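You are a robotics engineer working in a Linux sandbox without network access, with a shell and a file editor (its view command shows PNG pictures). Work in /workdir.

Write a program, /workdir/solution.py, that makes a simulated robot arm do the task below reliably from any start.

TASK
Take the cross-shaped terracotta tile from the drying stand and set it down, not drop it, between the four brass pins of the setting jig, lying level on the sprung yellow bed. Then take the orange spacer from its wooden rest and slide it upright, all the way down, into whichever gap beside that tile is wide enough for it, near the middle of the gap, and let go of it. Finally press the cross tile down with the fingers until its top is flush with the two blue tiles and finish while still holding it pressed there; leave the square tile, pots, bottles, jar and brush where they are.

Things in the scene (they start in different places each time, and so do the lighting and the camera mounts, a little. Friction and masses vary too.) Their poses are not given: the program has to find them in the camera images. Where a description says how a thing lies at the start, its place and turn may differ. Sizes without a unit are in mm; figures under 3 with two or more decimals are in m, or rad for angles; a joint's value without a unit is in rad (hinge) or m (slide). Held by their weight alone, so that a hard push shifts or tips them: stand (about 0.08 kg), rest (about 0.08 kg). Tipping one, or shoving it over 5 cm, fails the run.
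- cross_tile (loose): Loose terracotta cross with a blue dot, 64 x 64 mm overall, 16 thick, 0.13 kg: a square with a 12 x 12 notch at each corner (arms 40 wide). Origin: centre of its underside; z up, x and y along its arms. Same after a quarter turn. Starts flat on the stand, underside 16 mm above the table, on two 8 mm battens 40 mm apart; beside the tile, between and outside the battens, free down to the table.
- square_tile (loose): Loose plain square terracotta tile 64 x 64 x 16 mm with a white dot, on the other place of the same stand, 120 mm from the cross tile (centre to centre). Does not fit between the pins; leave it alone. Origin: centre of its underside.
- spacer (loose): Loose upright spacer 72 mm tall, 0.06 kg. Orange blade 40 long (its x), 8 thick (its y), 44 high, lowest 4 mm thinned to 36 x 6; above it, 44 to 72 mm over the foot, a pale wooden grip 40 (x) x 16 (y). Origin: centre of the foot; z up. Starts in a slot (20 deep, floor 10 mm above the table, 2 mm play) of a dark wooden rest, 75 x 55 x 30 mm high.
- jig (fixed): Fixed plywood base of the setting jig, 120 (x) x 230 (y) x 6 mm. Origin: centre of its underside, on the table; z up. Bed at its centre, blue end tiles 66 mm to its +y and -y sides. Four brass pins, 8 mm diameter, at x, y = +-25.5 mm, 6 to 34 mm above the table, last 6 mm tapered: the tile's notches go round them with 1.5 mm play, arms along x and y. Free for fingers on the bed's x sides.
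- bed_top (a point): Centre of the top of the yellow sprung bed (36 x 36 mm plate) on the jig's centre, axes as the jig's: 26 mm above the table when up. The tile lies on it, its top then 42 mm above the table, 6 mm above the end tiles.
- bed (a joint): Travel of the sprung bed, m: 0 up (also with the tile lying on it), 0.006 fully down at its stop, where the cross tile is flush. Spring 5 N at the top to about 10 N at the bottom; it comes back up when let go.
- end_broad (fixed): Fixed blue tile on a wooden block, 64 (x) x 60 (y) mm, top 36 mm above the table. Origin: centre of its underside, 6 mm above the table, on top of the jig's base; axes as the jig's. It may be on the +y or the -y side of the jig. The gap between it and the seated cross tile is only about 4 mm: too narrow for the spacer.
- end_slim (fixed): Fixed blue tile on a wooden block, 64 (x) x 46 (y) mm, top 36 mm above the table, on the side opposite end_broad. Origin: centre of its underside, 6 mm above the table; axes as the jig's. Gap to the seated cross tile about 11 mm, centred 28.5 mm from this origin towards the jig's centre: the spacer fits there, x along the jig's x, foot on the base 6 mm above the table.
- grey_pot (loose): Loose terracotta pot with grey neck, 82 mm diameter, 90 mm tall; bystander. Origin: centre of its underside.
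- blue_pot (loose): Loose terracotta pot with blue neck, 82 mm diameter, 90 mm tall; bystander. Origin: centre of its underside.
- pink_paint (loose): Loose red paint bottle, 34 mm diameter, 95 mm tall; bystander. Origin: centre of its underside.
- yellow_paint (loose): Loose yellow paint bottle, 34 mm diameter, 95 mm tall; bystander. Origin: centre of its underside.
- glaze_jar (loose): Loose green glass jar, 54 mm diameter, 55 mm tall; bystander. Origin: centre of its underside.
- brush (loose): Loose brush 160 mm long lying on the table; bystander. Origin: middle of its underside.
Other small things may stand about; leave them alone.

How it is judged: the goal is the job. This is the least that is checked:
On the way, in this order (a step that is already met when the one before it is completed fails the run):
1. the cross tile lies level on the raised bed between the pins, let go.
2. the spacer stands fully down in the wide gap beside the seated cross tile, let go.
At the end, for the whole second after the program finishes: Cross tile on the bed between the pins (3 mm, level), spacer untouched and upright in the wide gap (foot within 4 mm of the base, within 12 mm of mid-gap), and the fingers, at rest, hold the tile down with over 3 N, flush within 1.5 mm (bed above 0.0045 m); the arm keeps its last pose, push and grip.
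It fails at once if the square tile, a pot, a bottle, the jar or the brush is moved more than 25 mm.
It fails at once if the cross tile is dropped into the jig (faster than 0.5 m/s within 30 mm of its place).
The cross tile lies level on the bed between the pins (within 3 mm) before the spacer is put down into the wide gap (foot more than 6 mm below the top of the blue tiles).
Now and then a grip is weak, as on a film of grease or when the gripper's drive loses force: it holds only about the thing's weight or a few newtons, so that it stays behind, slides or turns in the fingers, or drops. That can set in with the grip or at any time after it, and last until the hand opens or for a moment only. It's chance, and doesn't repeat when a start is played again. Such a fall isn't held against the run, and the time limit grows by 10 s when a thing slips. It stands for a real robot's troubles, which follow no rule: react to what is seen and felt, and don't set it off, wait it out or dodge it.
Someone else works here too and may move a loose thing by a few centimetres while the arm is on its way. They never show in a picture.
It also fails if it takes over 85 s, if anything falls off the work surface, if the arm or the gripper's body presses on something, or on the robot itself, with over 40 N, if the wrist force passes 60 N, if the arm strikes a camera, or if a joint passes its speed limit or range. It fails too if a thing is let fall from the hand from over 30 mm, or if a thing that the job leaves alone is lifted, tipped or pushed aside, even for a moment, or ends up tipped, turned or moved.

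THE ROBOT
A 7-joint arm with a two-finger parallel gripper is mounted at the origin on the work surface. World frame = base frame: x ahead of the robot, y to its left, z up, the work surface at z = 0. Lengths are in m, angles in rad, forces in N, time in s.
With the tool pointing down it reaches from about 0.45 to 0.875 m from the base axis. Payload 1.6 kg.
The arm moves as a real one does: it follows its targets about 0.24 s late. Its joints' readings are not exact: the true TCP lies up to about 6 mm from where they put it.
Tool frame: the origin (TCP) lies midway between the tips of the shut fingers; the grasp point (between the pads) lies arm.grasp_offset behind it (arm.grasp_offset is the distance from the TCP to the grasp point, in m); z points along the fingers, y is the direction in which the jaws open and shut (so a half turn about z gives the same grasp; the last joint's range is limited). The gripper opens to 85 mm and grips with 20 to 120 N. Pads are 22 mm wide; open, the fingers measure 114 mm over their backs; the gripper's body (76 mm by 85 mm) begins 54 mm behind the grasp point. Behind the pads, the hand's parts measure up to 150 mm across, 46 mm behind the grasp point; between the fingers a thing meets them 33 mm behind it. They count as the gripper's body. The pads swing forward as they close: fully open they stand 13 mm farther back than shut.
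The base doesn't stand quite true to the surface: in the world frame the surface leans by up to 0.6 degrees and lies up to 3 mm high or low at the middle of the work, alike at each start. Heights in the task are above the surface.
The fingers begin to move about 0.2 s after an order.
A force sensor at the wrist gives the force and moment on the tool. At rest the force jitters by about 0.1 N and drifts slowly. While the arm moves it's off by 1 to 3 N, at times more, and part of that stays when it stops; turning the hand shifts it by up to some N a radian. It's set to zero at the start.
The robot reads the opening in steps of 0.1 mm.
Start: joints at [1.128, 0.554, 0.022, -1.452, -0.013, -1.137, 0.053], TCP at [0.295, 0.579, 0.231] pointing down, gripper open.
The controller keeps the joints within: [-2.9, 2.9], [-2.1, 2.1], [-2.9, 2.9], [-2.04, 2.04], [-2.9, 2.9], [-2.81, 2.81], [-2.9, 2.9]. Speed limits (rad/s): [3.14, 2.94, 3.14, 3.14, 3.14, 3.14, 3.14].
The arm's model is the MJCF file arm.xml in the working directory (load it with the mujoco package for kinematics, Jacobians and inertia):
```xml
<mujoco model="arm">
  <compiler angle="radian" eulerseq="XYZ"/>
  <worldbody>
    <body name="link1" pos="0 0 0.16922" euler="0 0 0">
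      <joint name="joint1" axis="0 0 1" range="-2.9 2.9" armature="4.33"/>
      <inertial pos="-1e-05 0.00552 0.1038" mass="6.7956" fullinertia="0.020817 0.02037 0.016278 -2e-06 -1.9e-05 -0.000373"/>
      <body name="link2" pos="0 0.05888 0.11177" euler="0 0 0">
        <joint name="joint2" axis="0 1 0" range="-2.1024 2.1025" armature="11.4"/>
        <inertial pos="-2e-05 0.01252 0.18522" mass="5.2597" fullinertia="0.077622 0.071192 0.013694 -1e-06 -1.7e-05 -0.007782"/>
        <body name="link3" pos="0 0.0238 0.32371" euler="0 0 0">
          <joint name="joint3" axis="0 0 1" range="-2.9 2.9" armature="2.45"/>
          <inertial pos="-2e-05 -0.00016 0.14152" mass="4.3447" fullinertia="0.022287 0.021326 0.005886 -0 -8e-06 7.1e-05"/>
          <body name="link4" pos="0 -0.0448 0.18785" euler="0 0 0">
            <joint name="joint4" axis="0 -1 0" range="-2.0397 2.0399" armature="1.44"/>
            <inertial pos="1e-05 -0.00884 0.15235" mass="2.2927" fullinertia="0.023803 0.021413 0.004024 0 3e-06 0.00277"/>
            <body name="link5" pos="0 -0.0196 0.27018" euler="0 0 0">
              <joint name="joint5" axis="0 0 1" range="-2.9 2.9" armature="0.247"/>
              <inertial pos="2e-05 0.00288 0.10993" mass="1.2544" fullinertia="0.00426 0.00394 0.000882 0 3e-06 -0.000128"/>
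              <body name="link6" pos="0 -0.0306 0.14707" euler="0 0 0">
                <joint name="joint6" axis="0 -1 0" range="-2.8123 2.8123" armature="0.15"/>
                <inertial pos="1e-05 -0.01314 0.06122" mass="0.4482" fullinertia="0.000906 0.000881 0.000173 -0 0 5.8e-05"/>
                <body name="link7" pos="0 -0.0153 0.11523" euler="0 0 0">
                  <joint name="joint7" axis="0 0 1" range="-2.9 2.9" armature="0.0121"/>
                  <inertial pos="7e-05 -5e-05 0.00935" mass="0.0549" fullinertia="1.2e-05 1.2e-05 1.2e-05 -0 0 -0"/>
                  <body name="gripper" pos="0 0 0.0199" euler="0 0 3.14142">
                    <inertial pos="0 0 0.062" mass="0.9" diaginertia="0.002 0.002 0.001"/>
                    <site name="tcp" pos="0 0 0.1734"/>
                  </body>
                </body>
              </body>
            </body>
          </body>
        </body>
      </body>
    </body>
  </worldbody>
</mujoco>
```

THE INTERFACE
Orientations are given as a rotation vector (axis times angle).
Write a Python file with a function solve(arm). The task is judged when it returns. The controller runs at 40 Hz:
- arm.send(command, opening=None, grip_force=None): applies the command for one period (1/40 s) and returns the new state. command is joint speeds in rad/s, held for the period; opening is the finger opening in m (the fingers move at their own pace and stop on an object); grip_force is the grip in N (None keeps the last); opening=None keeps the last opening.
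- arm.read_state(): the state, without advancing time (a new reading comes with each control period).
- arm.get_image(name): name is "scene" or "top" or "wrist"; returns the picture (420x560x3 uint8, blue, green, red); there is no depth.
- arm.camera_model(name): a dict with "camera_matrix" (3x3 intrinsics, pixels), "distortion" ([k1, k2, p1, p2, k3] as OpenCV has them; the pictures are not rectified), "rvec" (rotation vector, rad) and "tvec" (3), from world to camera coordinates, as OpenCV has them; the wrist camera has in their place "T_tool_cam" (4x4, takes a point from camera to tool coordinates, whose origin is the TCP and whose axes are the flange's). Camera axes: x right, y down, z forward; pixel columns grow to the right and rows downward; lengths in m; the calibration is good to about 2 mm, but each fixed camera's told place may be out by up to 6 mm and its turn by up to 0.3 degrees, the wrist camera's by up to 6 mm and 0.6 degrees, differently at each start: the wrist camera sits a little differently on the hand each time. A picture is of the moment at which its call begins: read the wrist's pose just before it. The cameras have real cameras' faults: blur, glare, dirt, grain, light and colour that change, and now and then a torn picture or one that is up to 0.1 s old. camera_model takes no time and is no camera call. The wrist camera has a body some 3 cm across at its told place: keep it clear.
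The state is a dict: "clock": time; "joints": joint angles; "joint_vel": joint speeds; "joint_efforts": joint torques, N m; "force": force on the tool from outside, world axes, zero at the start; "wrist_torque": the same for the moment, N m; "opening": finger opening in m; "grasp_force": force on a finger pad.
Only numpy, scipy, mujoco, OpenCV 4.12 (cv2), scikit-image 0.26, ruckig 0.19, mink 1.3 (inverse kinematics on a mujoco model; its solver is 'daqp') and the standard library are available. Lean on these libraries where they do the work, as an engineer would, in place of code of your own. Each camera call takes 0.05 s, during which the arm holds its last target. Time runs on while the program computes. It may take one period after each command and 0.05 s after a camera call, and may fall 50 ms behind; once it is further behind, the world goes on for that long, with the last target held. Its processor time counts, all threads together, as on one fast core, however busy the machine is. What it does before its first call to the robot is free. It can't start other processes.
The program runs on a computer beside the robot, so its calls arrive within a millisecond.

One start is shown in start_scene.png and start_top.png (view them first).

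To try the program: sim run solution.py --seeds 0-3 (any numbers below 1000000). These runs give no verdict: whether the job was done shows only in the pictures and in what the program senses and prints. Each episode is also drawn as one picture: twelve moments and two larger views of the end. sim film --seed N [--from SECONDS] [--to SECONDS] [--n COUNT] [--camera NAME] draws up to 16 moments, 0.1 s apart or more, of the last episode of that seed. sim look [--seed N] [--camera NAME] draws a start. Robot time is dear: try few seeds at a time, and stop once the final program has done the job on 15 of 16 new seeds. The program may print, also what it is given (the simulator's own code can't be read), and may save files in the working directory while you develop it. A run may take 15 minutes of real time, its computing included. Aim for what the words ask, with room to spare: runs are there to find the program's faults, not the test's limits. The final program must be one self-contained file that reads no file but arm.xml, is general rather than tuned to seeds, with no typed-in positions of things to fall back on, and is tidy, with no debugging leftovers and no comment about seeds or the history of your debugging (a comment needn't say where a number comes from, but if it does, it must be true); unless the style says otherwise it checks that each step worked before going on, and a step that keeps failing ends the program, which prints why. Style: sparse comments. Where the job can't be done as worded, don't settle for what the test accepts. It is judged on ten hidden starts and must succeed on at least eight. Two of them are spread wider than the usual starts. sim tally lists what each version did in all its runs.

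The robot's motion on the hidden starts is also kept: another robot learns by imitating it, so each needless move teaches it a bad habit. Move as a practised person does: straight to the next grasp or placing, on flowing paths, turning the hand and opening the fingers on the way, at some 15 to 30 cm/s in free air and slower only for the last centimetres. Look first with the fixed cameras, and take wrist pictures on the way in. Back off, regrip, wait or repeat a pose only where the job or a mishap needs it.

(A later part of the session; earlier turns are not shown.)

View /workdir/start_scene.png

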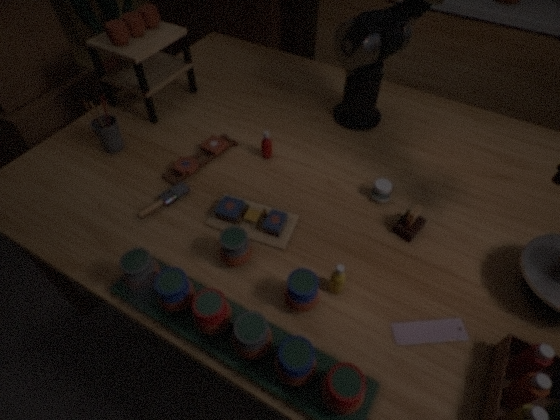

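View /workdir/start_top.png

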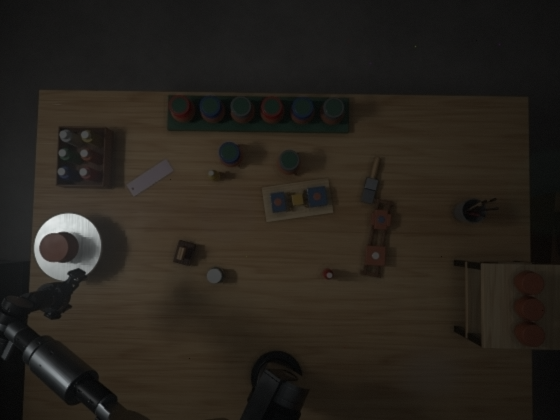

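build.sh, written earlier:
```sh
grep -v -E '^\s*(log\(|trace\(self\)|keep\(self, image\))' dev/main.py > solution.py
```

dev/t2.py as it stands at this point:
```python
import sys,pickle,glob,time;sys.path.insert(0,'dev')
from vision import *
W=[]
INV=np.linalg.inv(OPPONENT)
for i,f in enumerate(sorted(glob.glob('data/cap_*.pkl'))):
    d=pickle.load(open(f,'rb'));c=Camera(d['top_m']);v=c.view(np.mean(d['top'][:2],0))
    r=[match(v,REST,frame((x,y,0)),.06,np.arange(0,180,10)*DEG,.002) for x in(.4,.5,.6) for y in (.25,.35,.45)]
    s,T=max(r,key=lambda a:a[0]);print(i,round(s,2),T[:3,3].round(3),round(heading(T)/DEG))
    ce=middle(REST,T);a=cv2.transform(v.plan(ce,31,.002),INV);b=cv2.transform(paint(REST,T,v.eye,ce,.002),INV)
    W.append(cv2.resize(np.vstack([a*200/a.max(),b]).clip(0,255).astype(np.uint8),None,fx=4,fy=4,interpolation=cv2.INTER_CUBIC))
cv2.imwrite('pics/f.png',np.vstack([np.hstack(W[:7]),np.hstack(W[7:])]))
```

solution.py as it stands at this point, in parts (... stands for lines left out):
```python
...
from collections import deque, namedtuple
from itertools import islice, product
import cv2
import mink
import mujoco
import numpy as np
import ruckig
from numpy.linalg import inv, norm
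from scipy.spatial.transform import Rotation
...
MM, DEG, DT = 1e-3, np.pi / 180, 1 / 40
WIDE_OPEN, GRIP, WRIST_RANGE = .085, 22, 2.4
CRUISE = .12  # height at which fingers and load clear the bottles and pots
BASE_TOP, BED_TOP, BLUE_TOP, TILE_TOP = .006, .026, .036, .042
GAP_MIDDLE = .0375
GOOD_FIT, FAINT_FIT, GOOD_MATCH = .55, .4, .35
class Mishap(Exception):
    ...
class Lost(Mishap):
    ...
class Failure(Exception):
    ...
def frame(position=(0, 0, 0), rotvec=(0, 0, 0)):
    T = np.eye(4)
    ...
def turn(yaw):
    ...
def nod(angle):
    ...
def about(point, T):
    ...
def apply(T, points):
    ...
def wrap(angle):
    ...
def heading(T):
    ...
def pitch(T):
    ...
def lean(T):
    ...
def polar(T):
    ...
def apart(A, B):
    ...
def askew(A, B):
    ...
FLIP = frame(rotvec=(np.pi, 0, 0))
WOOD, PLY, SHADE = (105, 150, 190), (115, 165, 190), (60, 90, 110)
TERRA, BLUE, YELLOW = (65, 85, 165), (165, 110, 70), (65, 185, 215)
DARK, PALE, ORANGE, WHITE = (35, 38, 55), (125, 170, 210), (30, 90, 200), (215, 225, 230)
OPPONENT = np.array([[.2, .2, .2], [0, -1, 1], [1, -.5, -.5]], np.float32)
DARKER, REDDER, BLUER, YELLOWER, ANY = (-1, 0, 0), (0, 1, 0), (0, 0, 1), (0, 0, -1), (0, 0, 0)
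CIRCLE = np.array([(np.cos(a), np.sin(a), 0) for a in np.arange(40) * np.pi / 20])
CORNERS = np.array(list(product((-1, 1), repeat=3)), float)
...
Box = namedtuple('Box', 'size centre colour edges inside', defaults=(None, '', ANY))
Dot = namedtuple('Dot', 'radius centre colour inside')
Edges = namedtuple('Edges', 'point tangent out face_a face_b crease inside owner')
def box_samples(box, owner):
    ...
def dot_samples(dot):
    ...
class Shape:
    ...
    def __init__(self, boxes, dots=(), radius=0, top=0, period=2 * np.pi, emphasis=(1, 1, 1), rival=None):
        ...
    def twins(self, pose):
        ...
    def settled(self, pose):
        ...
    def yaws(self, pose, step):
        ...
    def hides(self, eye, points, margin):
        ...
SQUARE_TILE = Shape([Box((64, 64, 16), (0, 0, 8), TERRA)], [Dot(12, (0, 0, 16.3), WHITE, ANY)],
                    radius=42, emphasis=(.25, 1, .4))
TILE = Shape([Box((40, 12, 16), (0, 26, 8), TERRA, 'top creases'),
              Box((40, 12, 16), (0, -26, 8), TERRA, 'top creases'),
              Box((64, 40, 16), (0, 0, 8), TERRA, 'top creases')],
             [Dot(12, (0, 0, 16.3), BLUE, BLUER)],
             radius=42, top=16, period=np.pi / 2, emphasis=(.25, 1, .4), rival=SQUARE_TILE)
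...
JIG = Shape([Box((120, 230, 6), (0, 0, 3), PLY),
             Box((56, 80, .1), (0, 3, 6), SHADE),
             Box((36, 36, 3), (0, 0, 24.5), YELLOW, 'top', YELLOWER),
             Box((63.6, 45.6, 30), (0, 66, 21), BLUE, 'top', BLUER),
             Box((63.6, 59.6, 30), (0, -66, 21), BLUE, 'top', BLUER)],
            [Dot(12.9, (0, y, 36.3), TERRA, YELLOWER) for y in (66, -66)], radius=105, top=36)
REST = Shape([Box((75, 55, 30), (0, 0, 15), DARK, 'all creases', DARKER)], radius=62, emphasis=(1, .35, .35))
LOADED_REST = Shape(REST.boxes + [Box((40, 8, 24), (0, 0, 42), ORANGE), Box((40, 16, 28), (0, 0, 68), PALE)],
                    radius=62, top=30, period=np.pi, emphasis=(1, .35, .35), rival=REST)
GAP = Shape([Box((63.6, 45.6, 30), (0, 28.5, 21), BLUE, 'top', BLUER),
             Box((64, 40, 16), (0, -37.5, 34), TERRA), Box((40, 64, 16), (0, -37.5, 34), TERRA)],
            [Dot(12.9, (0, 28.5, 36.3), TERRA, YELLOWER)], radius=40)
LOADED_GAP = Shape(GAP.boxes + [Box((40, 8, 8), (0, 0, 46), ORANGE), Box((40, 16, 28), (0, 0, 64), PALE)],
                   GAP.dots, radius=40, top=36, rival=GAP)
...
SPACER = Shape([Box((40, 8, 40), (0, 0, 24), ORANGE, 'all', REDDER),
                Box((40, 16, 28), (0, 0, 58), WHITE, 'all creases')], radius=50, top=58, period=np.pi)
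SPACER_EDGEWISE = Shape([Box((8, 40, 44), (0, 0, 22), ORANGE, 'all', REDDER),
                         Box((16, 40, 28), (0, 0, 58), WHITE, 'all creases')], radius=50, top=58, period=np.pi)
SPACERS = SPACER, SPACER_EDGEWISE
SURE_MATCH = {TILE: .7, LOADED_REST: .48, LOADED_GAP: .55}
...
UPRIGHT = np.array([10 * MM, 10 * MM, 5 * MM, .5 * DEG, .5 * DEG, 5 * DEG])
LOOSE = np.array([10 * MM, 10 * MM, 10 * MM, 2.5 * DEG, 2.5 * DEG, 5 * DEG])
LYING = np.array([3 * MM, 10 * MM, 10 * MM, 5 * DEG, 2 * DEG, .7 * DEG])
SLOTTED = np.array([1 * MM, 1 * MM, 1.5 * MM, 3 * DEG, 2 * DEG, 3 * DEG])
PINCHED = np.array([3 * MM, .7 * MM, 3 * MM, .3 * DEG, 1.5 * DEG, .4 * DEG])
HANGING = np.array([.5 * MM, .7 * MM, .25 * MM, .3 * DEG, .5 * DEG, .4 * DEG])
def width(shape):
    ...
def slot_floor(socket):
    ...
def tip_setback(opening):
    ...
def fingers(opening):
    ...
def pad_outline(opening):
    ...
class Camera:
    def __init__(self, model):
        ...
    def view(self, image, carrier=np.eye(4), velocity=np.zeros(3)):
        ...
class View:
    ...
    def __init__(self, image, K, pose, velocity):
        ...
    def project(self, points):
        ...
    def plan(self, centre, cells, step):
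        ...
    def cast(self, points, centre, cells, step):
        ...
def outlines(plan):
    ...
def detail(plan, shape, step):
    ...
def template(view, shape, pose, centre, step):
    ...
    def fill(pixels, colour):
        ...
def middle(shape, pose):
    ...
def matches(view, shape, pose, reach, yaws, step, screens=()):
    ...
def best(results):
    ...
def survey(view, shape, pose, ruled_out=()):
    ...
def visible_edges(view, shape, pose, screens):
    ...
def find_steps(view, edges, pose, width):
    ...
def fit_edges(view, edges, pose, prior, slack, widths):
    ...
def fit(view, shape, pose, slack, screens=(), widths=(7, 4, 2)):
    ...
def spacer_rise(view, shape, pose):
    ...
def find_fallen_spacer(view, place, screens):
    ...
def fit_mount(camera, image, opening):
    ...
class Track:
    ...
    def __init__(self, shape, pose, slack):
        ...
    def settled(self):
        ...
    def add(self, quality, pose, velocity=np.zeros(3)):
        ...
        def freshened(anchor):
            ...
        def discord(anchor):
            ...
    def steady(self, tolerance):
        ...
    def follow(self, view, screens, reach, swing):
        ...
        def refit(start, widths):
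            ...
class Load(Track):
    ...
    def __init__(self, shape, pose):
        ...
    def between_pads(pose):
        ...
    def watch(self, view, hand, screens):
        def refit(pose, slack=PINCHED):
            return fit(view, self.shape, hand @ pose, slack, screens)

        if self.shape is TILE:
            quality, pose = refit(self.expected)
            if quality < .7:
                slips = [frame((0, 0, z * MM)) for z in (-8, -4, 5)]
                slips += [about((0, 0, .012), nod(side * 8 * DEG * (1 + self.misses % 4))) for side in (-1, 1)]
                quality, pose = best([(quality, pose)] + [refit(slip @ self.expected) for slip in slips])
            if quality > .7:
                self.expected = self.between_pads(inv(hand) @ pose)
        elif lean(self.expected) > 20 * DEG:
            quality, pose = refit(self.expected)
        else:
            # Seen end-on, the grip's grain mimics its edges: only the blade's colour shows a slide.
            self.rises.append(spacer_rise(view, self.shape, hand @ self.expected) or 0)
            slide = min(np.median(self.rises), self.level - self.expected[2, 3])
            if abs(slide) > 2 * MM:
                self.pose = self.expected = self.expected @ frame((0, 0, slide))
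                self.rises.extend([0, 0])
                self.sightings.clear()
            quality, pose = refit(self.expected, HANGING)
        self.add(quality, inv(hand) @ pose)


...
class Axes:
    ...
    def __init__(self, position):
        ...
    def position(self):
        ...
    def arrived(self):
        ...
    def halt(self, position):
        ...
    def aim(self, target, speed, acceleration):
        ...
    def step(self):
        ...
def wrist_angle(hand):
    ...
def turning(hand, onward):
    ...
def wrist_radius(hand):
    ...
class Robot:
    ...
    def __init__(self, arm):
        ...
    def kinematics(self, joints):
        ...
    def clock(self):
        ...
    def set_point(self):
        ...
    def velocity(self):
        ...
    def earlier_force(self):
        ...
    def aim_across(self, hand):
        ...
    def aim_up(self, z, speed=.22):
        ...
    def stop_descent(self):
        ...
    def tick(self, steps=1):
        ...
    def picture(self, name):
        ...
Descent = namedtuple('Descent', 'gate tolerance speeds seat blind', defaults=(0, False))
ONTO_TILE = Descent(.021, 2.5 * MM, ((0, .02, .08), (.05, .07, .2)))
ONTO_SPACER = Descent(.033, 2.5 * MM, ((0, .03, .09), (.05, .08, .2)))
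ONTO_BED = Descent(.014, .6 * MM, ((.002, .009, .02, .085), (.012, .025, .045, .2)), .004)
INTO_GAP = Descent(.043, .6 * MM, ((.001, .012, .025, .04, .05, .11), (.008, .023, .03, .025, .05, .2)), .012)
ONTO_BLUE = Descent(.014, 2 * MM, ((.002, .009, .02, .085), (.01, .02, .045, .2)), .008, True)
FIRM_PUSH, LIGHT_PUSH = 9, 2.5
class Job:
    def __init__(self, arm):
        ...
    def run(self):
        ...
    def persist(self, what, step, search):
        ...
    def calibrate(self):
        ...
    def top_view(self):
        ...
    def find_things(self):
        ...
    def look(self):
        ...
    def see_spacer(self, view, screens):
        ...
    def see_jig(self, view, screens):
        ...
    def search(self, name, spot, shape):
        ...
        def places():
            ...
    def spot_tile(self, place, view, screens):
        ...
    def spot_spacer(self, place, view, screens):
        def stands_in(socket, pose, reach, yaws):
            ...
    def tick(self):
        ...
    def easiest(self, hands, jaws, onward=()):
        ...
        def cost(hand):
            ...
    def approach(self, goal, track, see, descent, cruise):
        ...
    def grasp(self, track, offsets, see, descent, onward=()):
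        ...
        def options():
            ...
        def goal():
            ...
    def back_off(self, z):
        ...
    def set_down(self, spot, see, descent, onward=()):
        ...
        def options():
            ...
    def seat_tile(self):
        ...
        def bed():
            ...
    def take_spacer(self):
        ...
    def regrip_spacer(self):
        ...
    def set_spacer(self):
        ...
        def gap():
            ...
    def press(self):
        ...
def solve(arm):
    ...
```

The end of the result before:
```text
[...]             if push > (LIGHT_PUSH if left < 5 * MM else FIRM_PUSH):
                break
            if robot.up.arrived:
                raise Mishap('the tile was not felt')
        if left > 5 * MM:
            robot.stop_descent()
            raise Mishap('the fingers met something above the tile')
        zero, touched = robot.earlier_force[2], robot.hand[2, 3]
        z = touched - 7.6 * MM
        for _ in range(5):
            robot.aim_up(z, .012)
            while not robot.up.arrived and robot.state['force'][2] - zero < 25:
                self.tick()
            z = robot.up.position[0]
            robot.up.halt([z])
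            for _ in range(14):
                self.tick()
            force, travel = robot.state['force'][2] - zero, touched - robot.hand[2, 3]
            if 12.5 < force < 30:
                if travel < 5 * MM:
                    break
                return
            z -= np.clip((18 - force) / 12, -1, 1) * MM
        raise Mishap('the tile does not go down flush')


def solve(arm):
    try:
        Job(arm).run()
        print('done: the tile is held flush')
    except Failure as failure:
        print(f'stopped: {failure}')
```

```bash
cd /workdir && cat dev/cap.py | head -30; ls data | grep -v "^r[0-9]" | head -20
```

```text
import pickle, time, numpy as np, os
def solve(arm):
    d={'st':arm.read_state(),'go':arm.grasp_offset}
    for n in ('scene','top','wrist'):
        d[n+'_m']=arm.camera_model(n)
        d[n]=[arm.get_image(n) for _ in range(4)]
    k=len([f for f in os.listdir('/workdir/data') if f.startswith('cap')])
    pickle.dump(d,open('/workdir/data/cap_%d.pkl'%time.time_ns(),'wb'))
    np.set_printoptions(precision=4,suppress=True)
    print({k:v for k,v in d.items() if k.endswith('_m') or k in('st','go')}, [a for a in dir(arm) if a[0]!='_'])
cap_1799221193726707364.pkl
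cap_1799221194661874570.pkl
cap_1799221216366363320.pkl
cap_1799221219062296636.pkl
cap_1799221219649878080.pkl
cap_1799221219755858727.pkl
cap_1799221226540781810.pkl
cap_1799221228771147118.pkl
cap_1799221229406696961.pkl
cap_1799221229497181822.pkl
cap_1799221236275131912.pkl
cap_1799221237498145123.pkl
cap_1799221238519274772.pkl
cap_1799221238958698381.pkl
ex_1799221469912383609.pkl
ex_1799221470623802245.pkl
```

```bash
cd /workdir && cat > dev/t16.py <<'E'
import sys,pickle,glob;sys.path.insert(0,'.')
from solution import *
for f in sorted(glob.glob('data/cap*.pkl')):
    d=pickle.load(open(f,'rb'));v=Camera(d['top_m']).view(np.mean(d['top'][:2],axis=0))
    s,T=survey(v,JIG,np.eye(4));turns=np.arange(-10,11,5)*DEG
    s2,_=next(matches(v,JIG,T,13*MM,turns+np.pi,2.5*MM))
    print('%.3f %.3f  margin %.3f'%(s,s2,s-s2),np.round(T[:2,3],3),round(heading(T)/DEG))
E
python dev/t16.py; grep -h " survey (" data/r*.txt | sed 's/np.float[0-9]*//g' | awk '{printf "%.2f %.2f %.2f\n", substr($3,2), $4, $5}' | sort -u | sort -k3 | head -8
```

```text
0.740 0.641  margin 0.098 [0.438 0.069] 15
0.752 0.658  margin 0.093 [0.522 0.012] -15
0.741 0.651  margin 0.090 [0.62  0.047] -10
0.754 0.653  margin 0.100 [ 0.517 -0.028] -5
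0.758 0.658  margin 0.101 [ 0.592 -0.008] -5
0.759 0.659  margin 0.100 [0.522 0.087] 0
0.777 0.699  margin 0.078 [0.612 0.088] -175
0.779 0.680  margin 0.099 [0.575 0.007] -10
0.790 0.705  margin 0.085 [ 0.43  -0.009] -170
0.739 0.655  margin 0.083 [ 0.468 -0.072] 180
0.789 0.696  margin 0.093 [ 0.505 -0.033] -10
0.778 0.693  margin 0.085 [0.545 0.008] 165
0.785 0.676  margin 0.109 [0.447 0.162] -10
0.751 0.660  margin 0.091 [0.455 0.067] -5
0.79 0.87 0.57
0.75 0.88 0.58
0.78 0.86 0.58
0.75 0.88 0.62
0.79 0.86 0.62
0.72 0.87 0.65
0.80 0.87 0.65
0.73 0.86 0.66
```

```bash
cd /workdir && sed -i "s/# Seen end-on, the grip's grain mimics its edges: only the blade's colour shows a slide\./# Seen end-on, the grip's grain mimics its edges: only the blade's colour shows a slide down./" dev/main.py && sh dev/build.sh && sim run solution.py --seeds 100-107 2>&1 | cut -c1-170
```

```text
seed 100: ran (23.87 s, 0.3 s of it while the program computed)
  peaks (forces smoothed over 0.04 s; joint_speed as a share of its limit): {'wrist_N': 16.54, 'joint_speed': 0.63}
  printed:
    done: the tile is held flush
seed 101: ran (23.73 s, 0.23 s of it while the program computed)
  peaks (forces smoothed over 0.04 s; joint_speed as a share of its limit): {'wrist_N': 19.49, 'joint_speed': 0.43}
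  printed:
    done: the tile is held flush
seed 102: ran (24.02 s, 0.35 s of it while the program computed)
  peaks (forces smoothed over 0.04 s; joint_speed as a share of its limit): {'wrist_N': 18.88, 'joint_speed': 0.65}
  printed:
    done: the tile is held flush
seed 103: ran (23.62 s, 0.23 s of it while the program computed)
  peaks (forces smoothed over 0.04 s; joint_speed as a share of its limit): {'wrist_N': 20.16, 'joint_speed': 0.43}
  printed:
    done: the tile is held flush
seed 104: ran (30.45 s, 0.38 s of it while the program computed)
  peaks (forces smoothed over 0.04 s; joint_speed as a share of its limit): {'wrist_N': 20.59, 'joint_speed': 0.66}
  printed:
    6.8 s, trying to seat the tile: it slipped out of the fingers
    17.9 s, trying to set the spacer: it slipped out of the fingers
    done: the tile is held flush
seed 105: ran (23.31 s, 0.53 s of it while the program computed)
  peaks (forces smoothed over 0.04 s; joint_speed as a share of its limit): {'wrist_N': 24.52, 'joint_speed': 0.56}
  printed:
    done: the tile is held flush
seed 106: ran (23.85 s, 0.42 s of it while the program computed)
  peaks (forces smoothed over 0.04 s; joint_speed as a share of its limit): {'wrist_N': 14.95, 'joint_speed': 0.67}
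  printed:
    done: the tile is held flush
seed 107: ran (24.1 s, 0.3 s of it while the program computed)
  peaks (forces smoothed over 0.04 s; joint_speed as a share of its limit): {'wrist_N': 19.11, 'joint_speed': 0.67}
  printed:
    done: the tile is held flush
seed 100 drawn, picture: /workdir/pics/film_71_100.png
seed 101 drawn, picture: /workdir/pics/film_71_101.png
seed 102 drawn, picture: /workdir/pics/film_71_102.png
seed 103 drawn, picture: /workdir/pics/film_71_103.png
seed 104 drawn, picture: /workdir/pics/film_71_104.png
seed 105 drawn, picture: /workdir/pics/film_71_105.png
seed 106 drawn, picture: /workdir/pics/film_71_106.png
seed 107 drawn, picture: /workdir/pics/film_71_107.png
8 run
```

```bash
cd /workdir && sim run solution.py --seeds 108-115 2>&1 | cut -c1-170; python - <<'E'
import cv2,glob,numpy as np
W=[]
for s in range(100,116):
    i=cv2.imread(sorted(glob.glob('pics/film_*_%d.png'%s))[-1])[675:,:600];i=cv2.resize(i,(480,360),interpolation=cv2.INTER_AREA)
    cv2.putText(i,str(s),(400,30),0,.9,(255,255,255),2);W.append(i)
cv2.imwrite('pics/f.png',np.vstack([np.hstack(W[k:k+4]) for k in range(0,16,4)]))
E
sim tally | tail -12
```

View /workdir/pics/f.png

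```text
seed 108: ran (22.62 s, 0.3 s of it while the program computed)
  peaks (forces smoothed over 0.04 s; joint_speed as a share of its limit): {'wrist_N': 17.59, 'joint_speed': 0.63}
  printed:
    done: the tile is held flush
seed 109: ran (23.5 s, 0.62 s of it while the program computed)
  peaks (forces smoothed over 0.04 s; joint_speed as a share of its limit): {'wrist_N': 25.03, 'joint_speed': 0.63}
  printed:
    done: the tile is held flush
seed 110: ran (24.96 s, 0.31 s of it while the program computed)
  peaks (forces smoothed over 0.04 s; joint_speed as a share of its limit): {'wrist_N': 20.74, 'joint_speed': 0.43}
  printed:
    done: the tile is held flush
seed 111: ran (23.91 s, 0.61 s of it while the program computed)
  peaks (forces smoothed over 0.04 s; joint_speed as a share of its limit): {'wrist_N': 25.1, 'joint_speed': 0.49}
  printed:
    done: the tile is held flush
seed 112: ran (28.39 s, 0.42 s of it while the program computed)
  peaks (forces smoothed over 0.04 s; joint_speed as a share of its limit): {'wrist_N': 13.64, 'joint_speed': 0.42}
  printed:
    6.8 s, trying to seat the tile: it slipped out of the fingers
    done: the tile is held flush
seed 113: ran (24.09 s, 0.29 s of it while the program computed)
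  peaks (forces smoothed over 0.04 s; joint_speed as a share of its limit): {'wrist_N': 22.37, 'joint_speed': 0.41}
  printed:
    done: the tile is held flush
seed 114: ran (25.09 s, 0.19 s of it while the program computed)
  peaks (forces smoothed over 0.04 s; joint_speed as a share of its limit): {'wrist_N': 17.35, 'joint_speed': 0.46}
  printed:
    done: the tile is held flush
seed 115: ran (23.41 s, 0.21 s of it while the program computed)
  peaks (forces smoothed over 0.04 s; joint_speed as a share of its limit): {'wrist_N': 23.62, 'joint_speed': 0.49}
  printed:
    done: the tile is held flush
seed 108 drawn, picture: /workdir/pics/film_79_108.png
seed 109 drawn, picture: /workdir/pics/film_79_109.png
seed 110 drawn, picture: /workdir/pics/film_79_110.png
seed 111 drawn, picture: /workdir/pics/film_79_111.png
seed 112 drawn, picture: /workdir/pics/film_79_112.png
seed 113 drawn, picture: /workdir/pics/film_79_113.png
seed 114 drawn, picture: /workdir/pics/film_79_114.png
seed 115 drawn, picture: /workdir/pics/film_79_115.png
8 run
version 4, dev/run.py: 8 runs, on seeds 0-7; peak wrist force 22 N, highest fall 14 mm, largest shift of a thing to be left alone 0 mm
version 5, dev/run.py: 4 runs, on seeds 4,6,8-9; peak wrist force 24 N, highest fall 0 mm, largest shift of a thing to be left alone 0 mm
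version 6, dev/run.py: 8 runs, on seeds 10-17; peak wrist force 23 N, highest fall 0 mm, largest shift of a thing to be left alone 0 mm
version 7, dev/rund.py: 2 runs, on seeds 20-21; peak wrist force 16 N, highest fall 79 mm, largest shift of a thing to be left alone 0 mm
version 8, dev/rund.py: 2 runs, on seeds 20-21; peak wrist force 20 N, highest fall 80 mm, largest shift of a thing to be left alone 0 mm
version 9, dev/rund.py: 2 runs, on seeds 20-21; peak wrist force 61 N, highest fall 79 mm, largest shift of a thing to be left alone 0 mm
version 10, dev/rund.py: 2 runs, on seeds 20-21; peak wrist force 21 N, highest fall 83 mm, largest shift of a thing to be left alone 0 mm
version 11, dev/rund.py: 2 runs, on seeds 22-23; peak wrist force 23 N, highest fall 100 mm, largest shift of a thing to be left alone 0 mm
version 12, dev/run.py: 8 runs, on seeds 22,24-30; peak wrist force 28 N, highest fall 0 mm, largest shift of a thing to be left alone 0 mm
version 13, dev/run.py: 4 runs, on seeds 31-34; peak wrist force 21 N, highest fall 0 mm, largest shift of a thing to be left alone 0 mm
version 14, dev/rund.py: 3 runs, on seeds 35-37; peak wrist force 41 N, highest fall 5 mm, largest shift of a thing to be left alone 1 mm
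version 15, solution.py as it stands: 16 runs, on seeds 100-115; peak wrist force 25 N, highest fall 0 mm, largest shift of a thing to be left alone 0 mm
```

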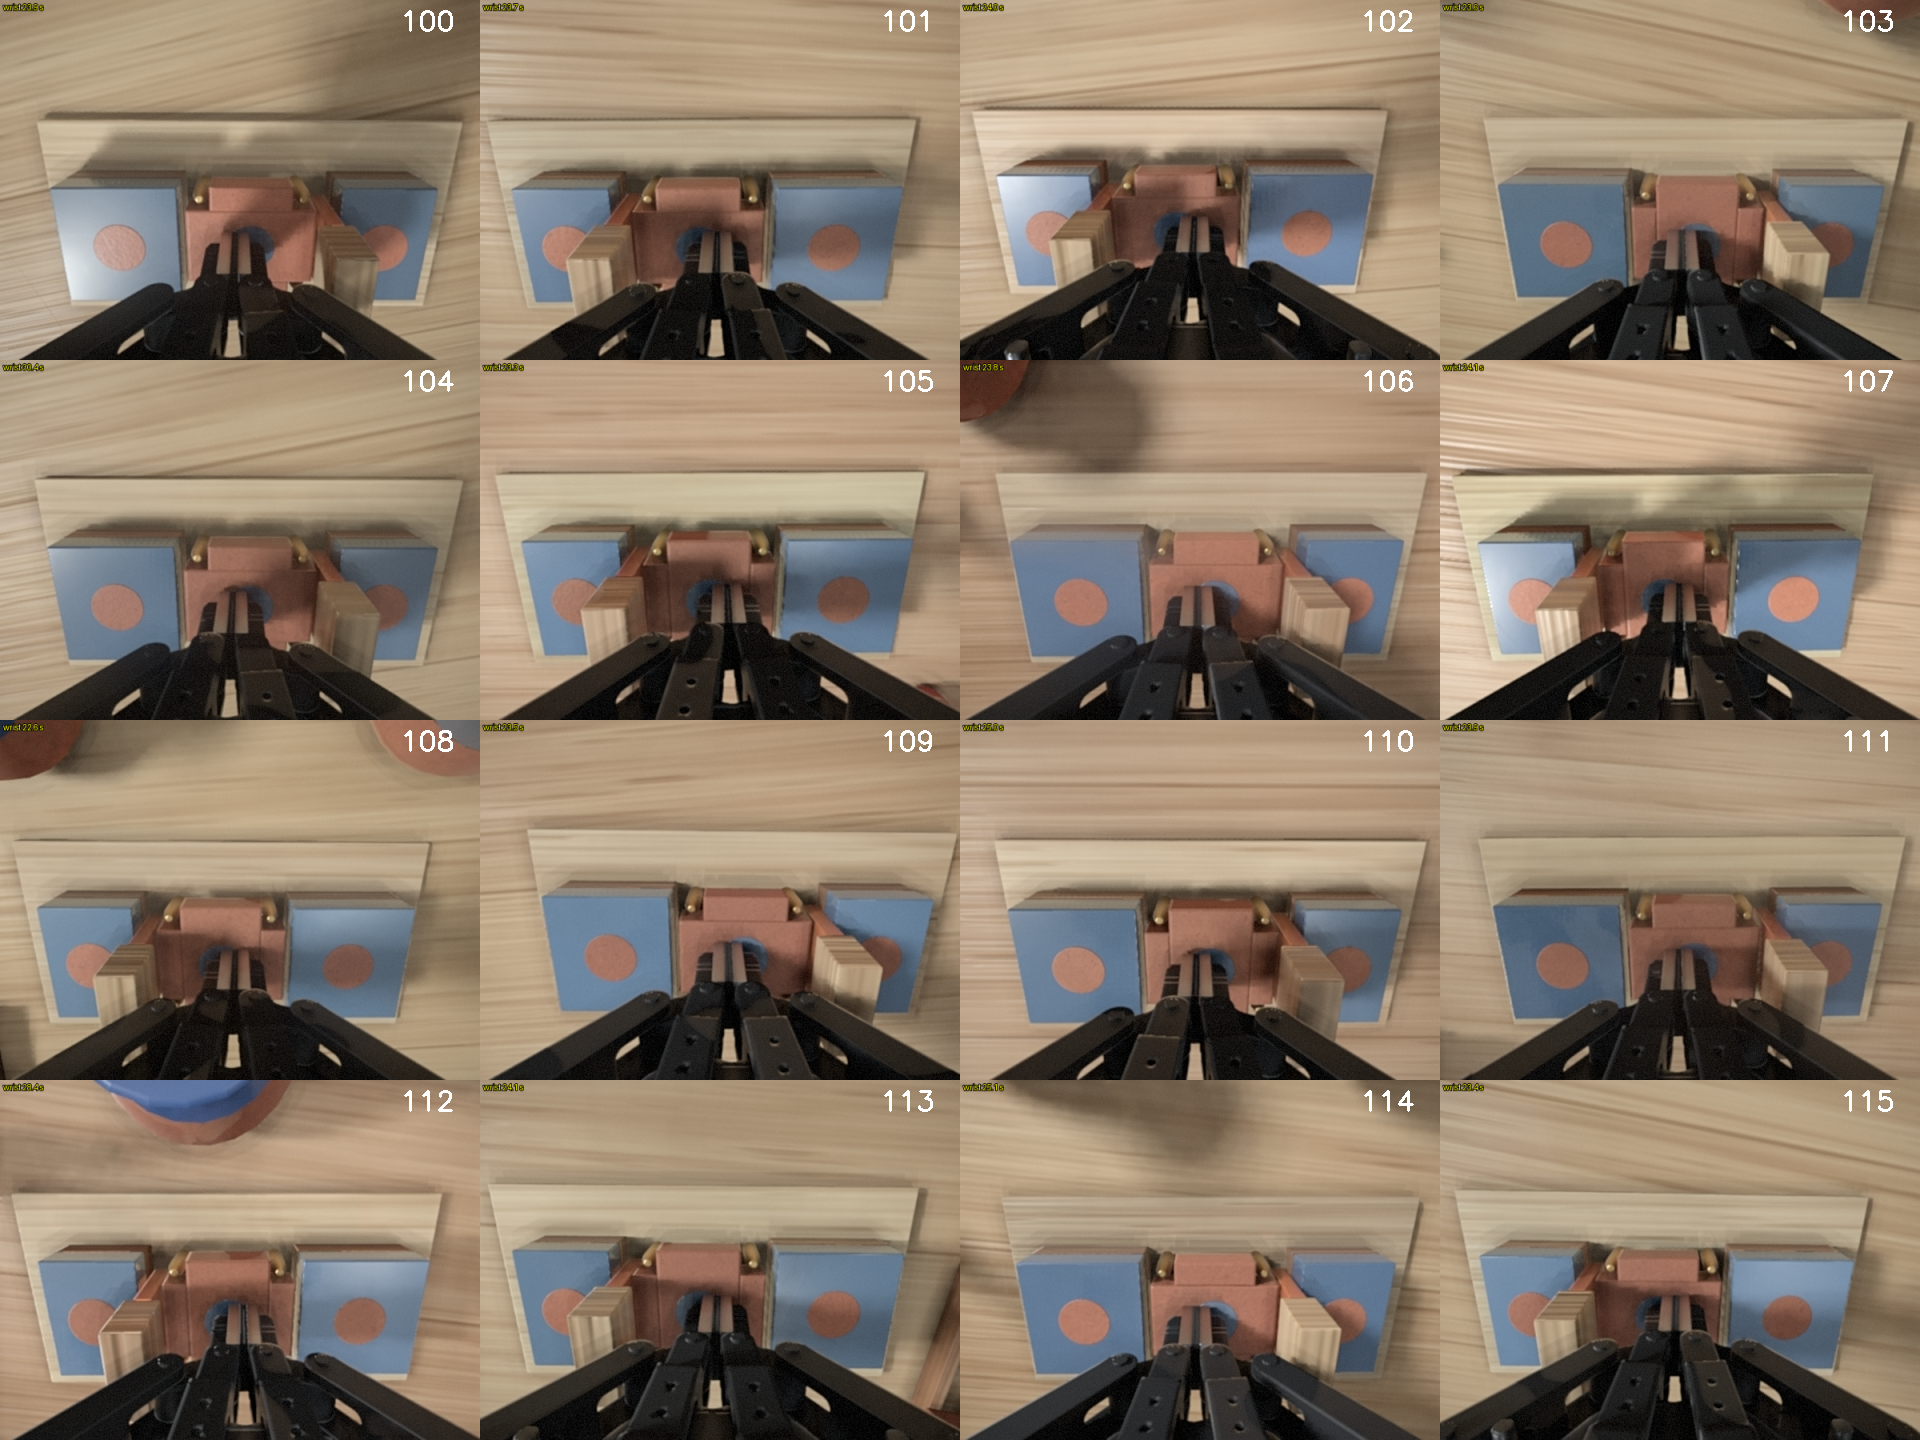

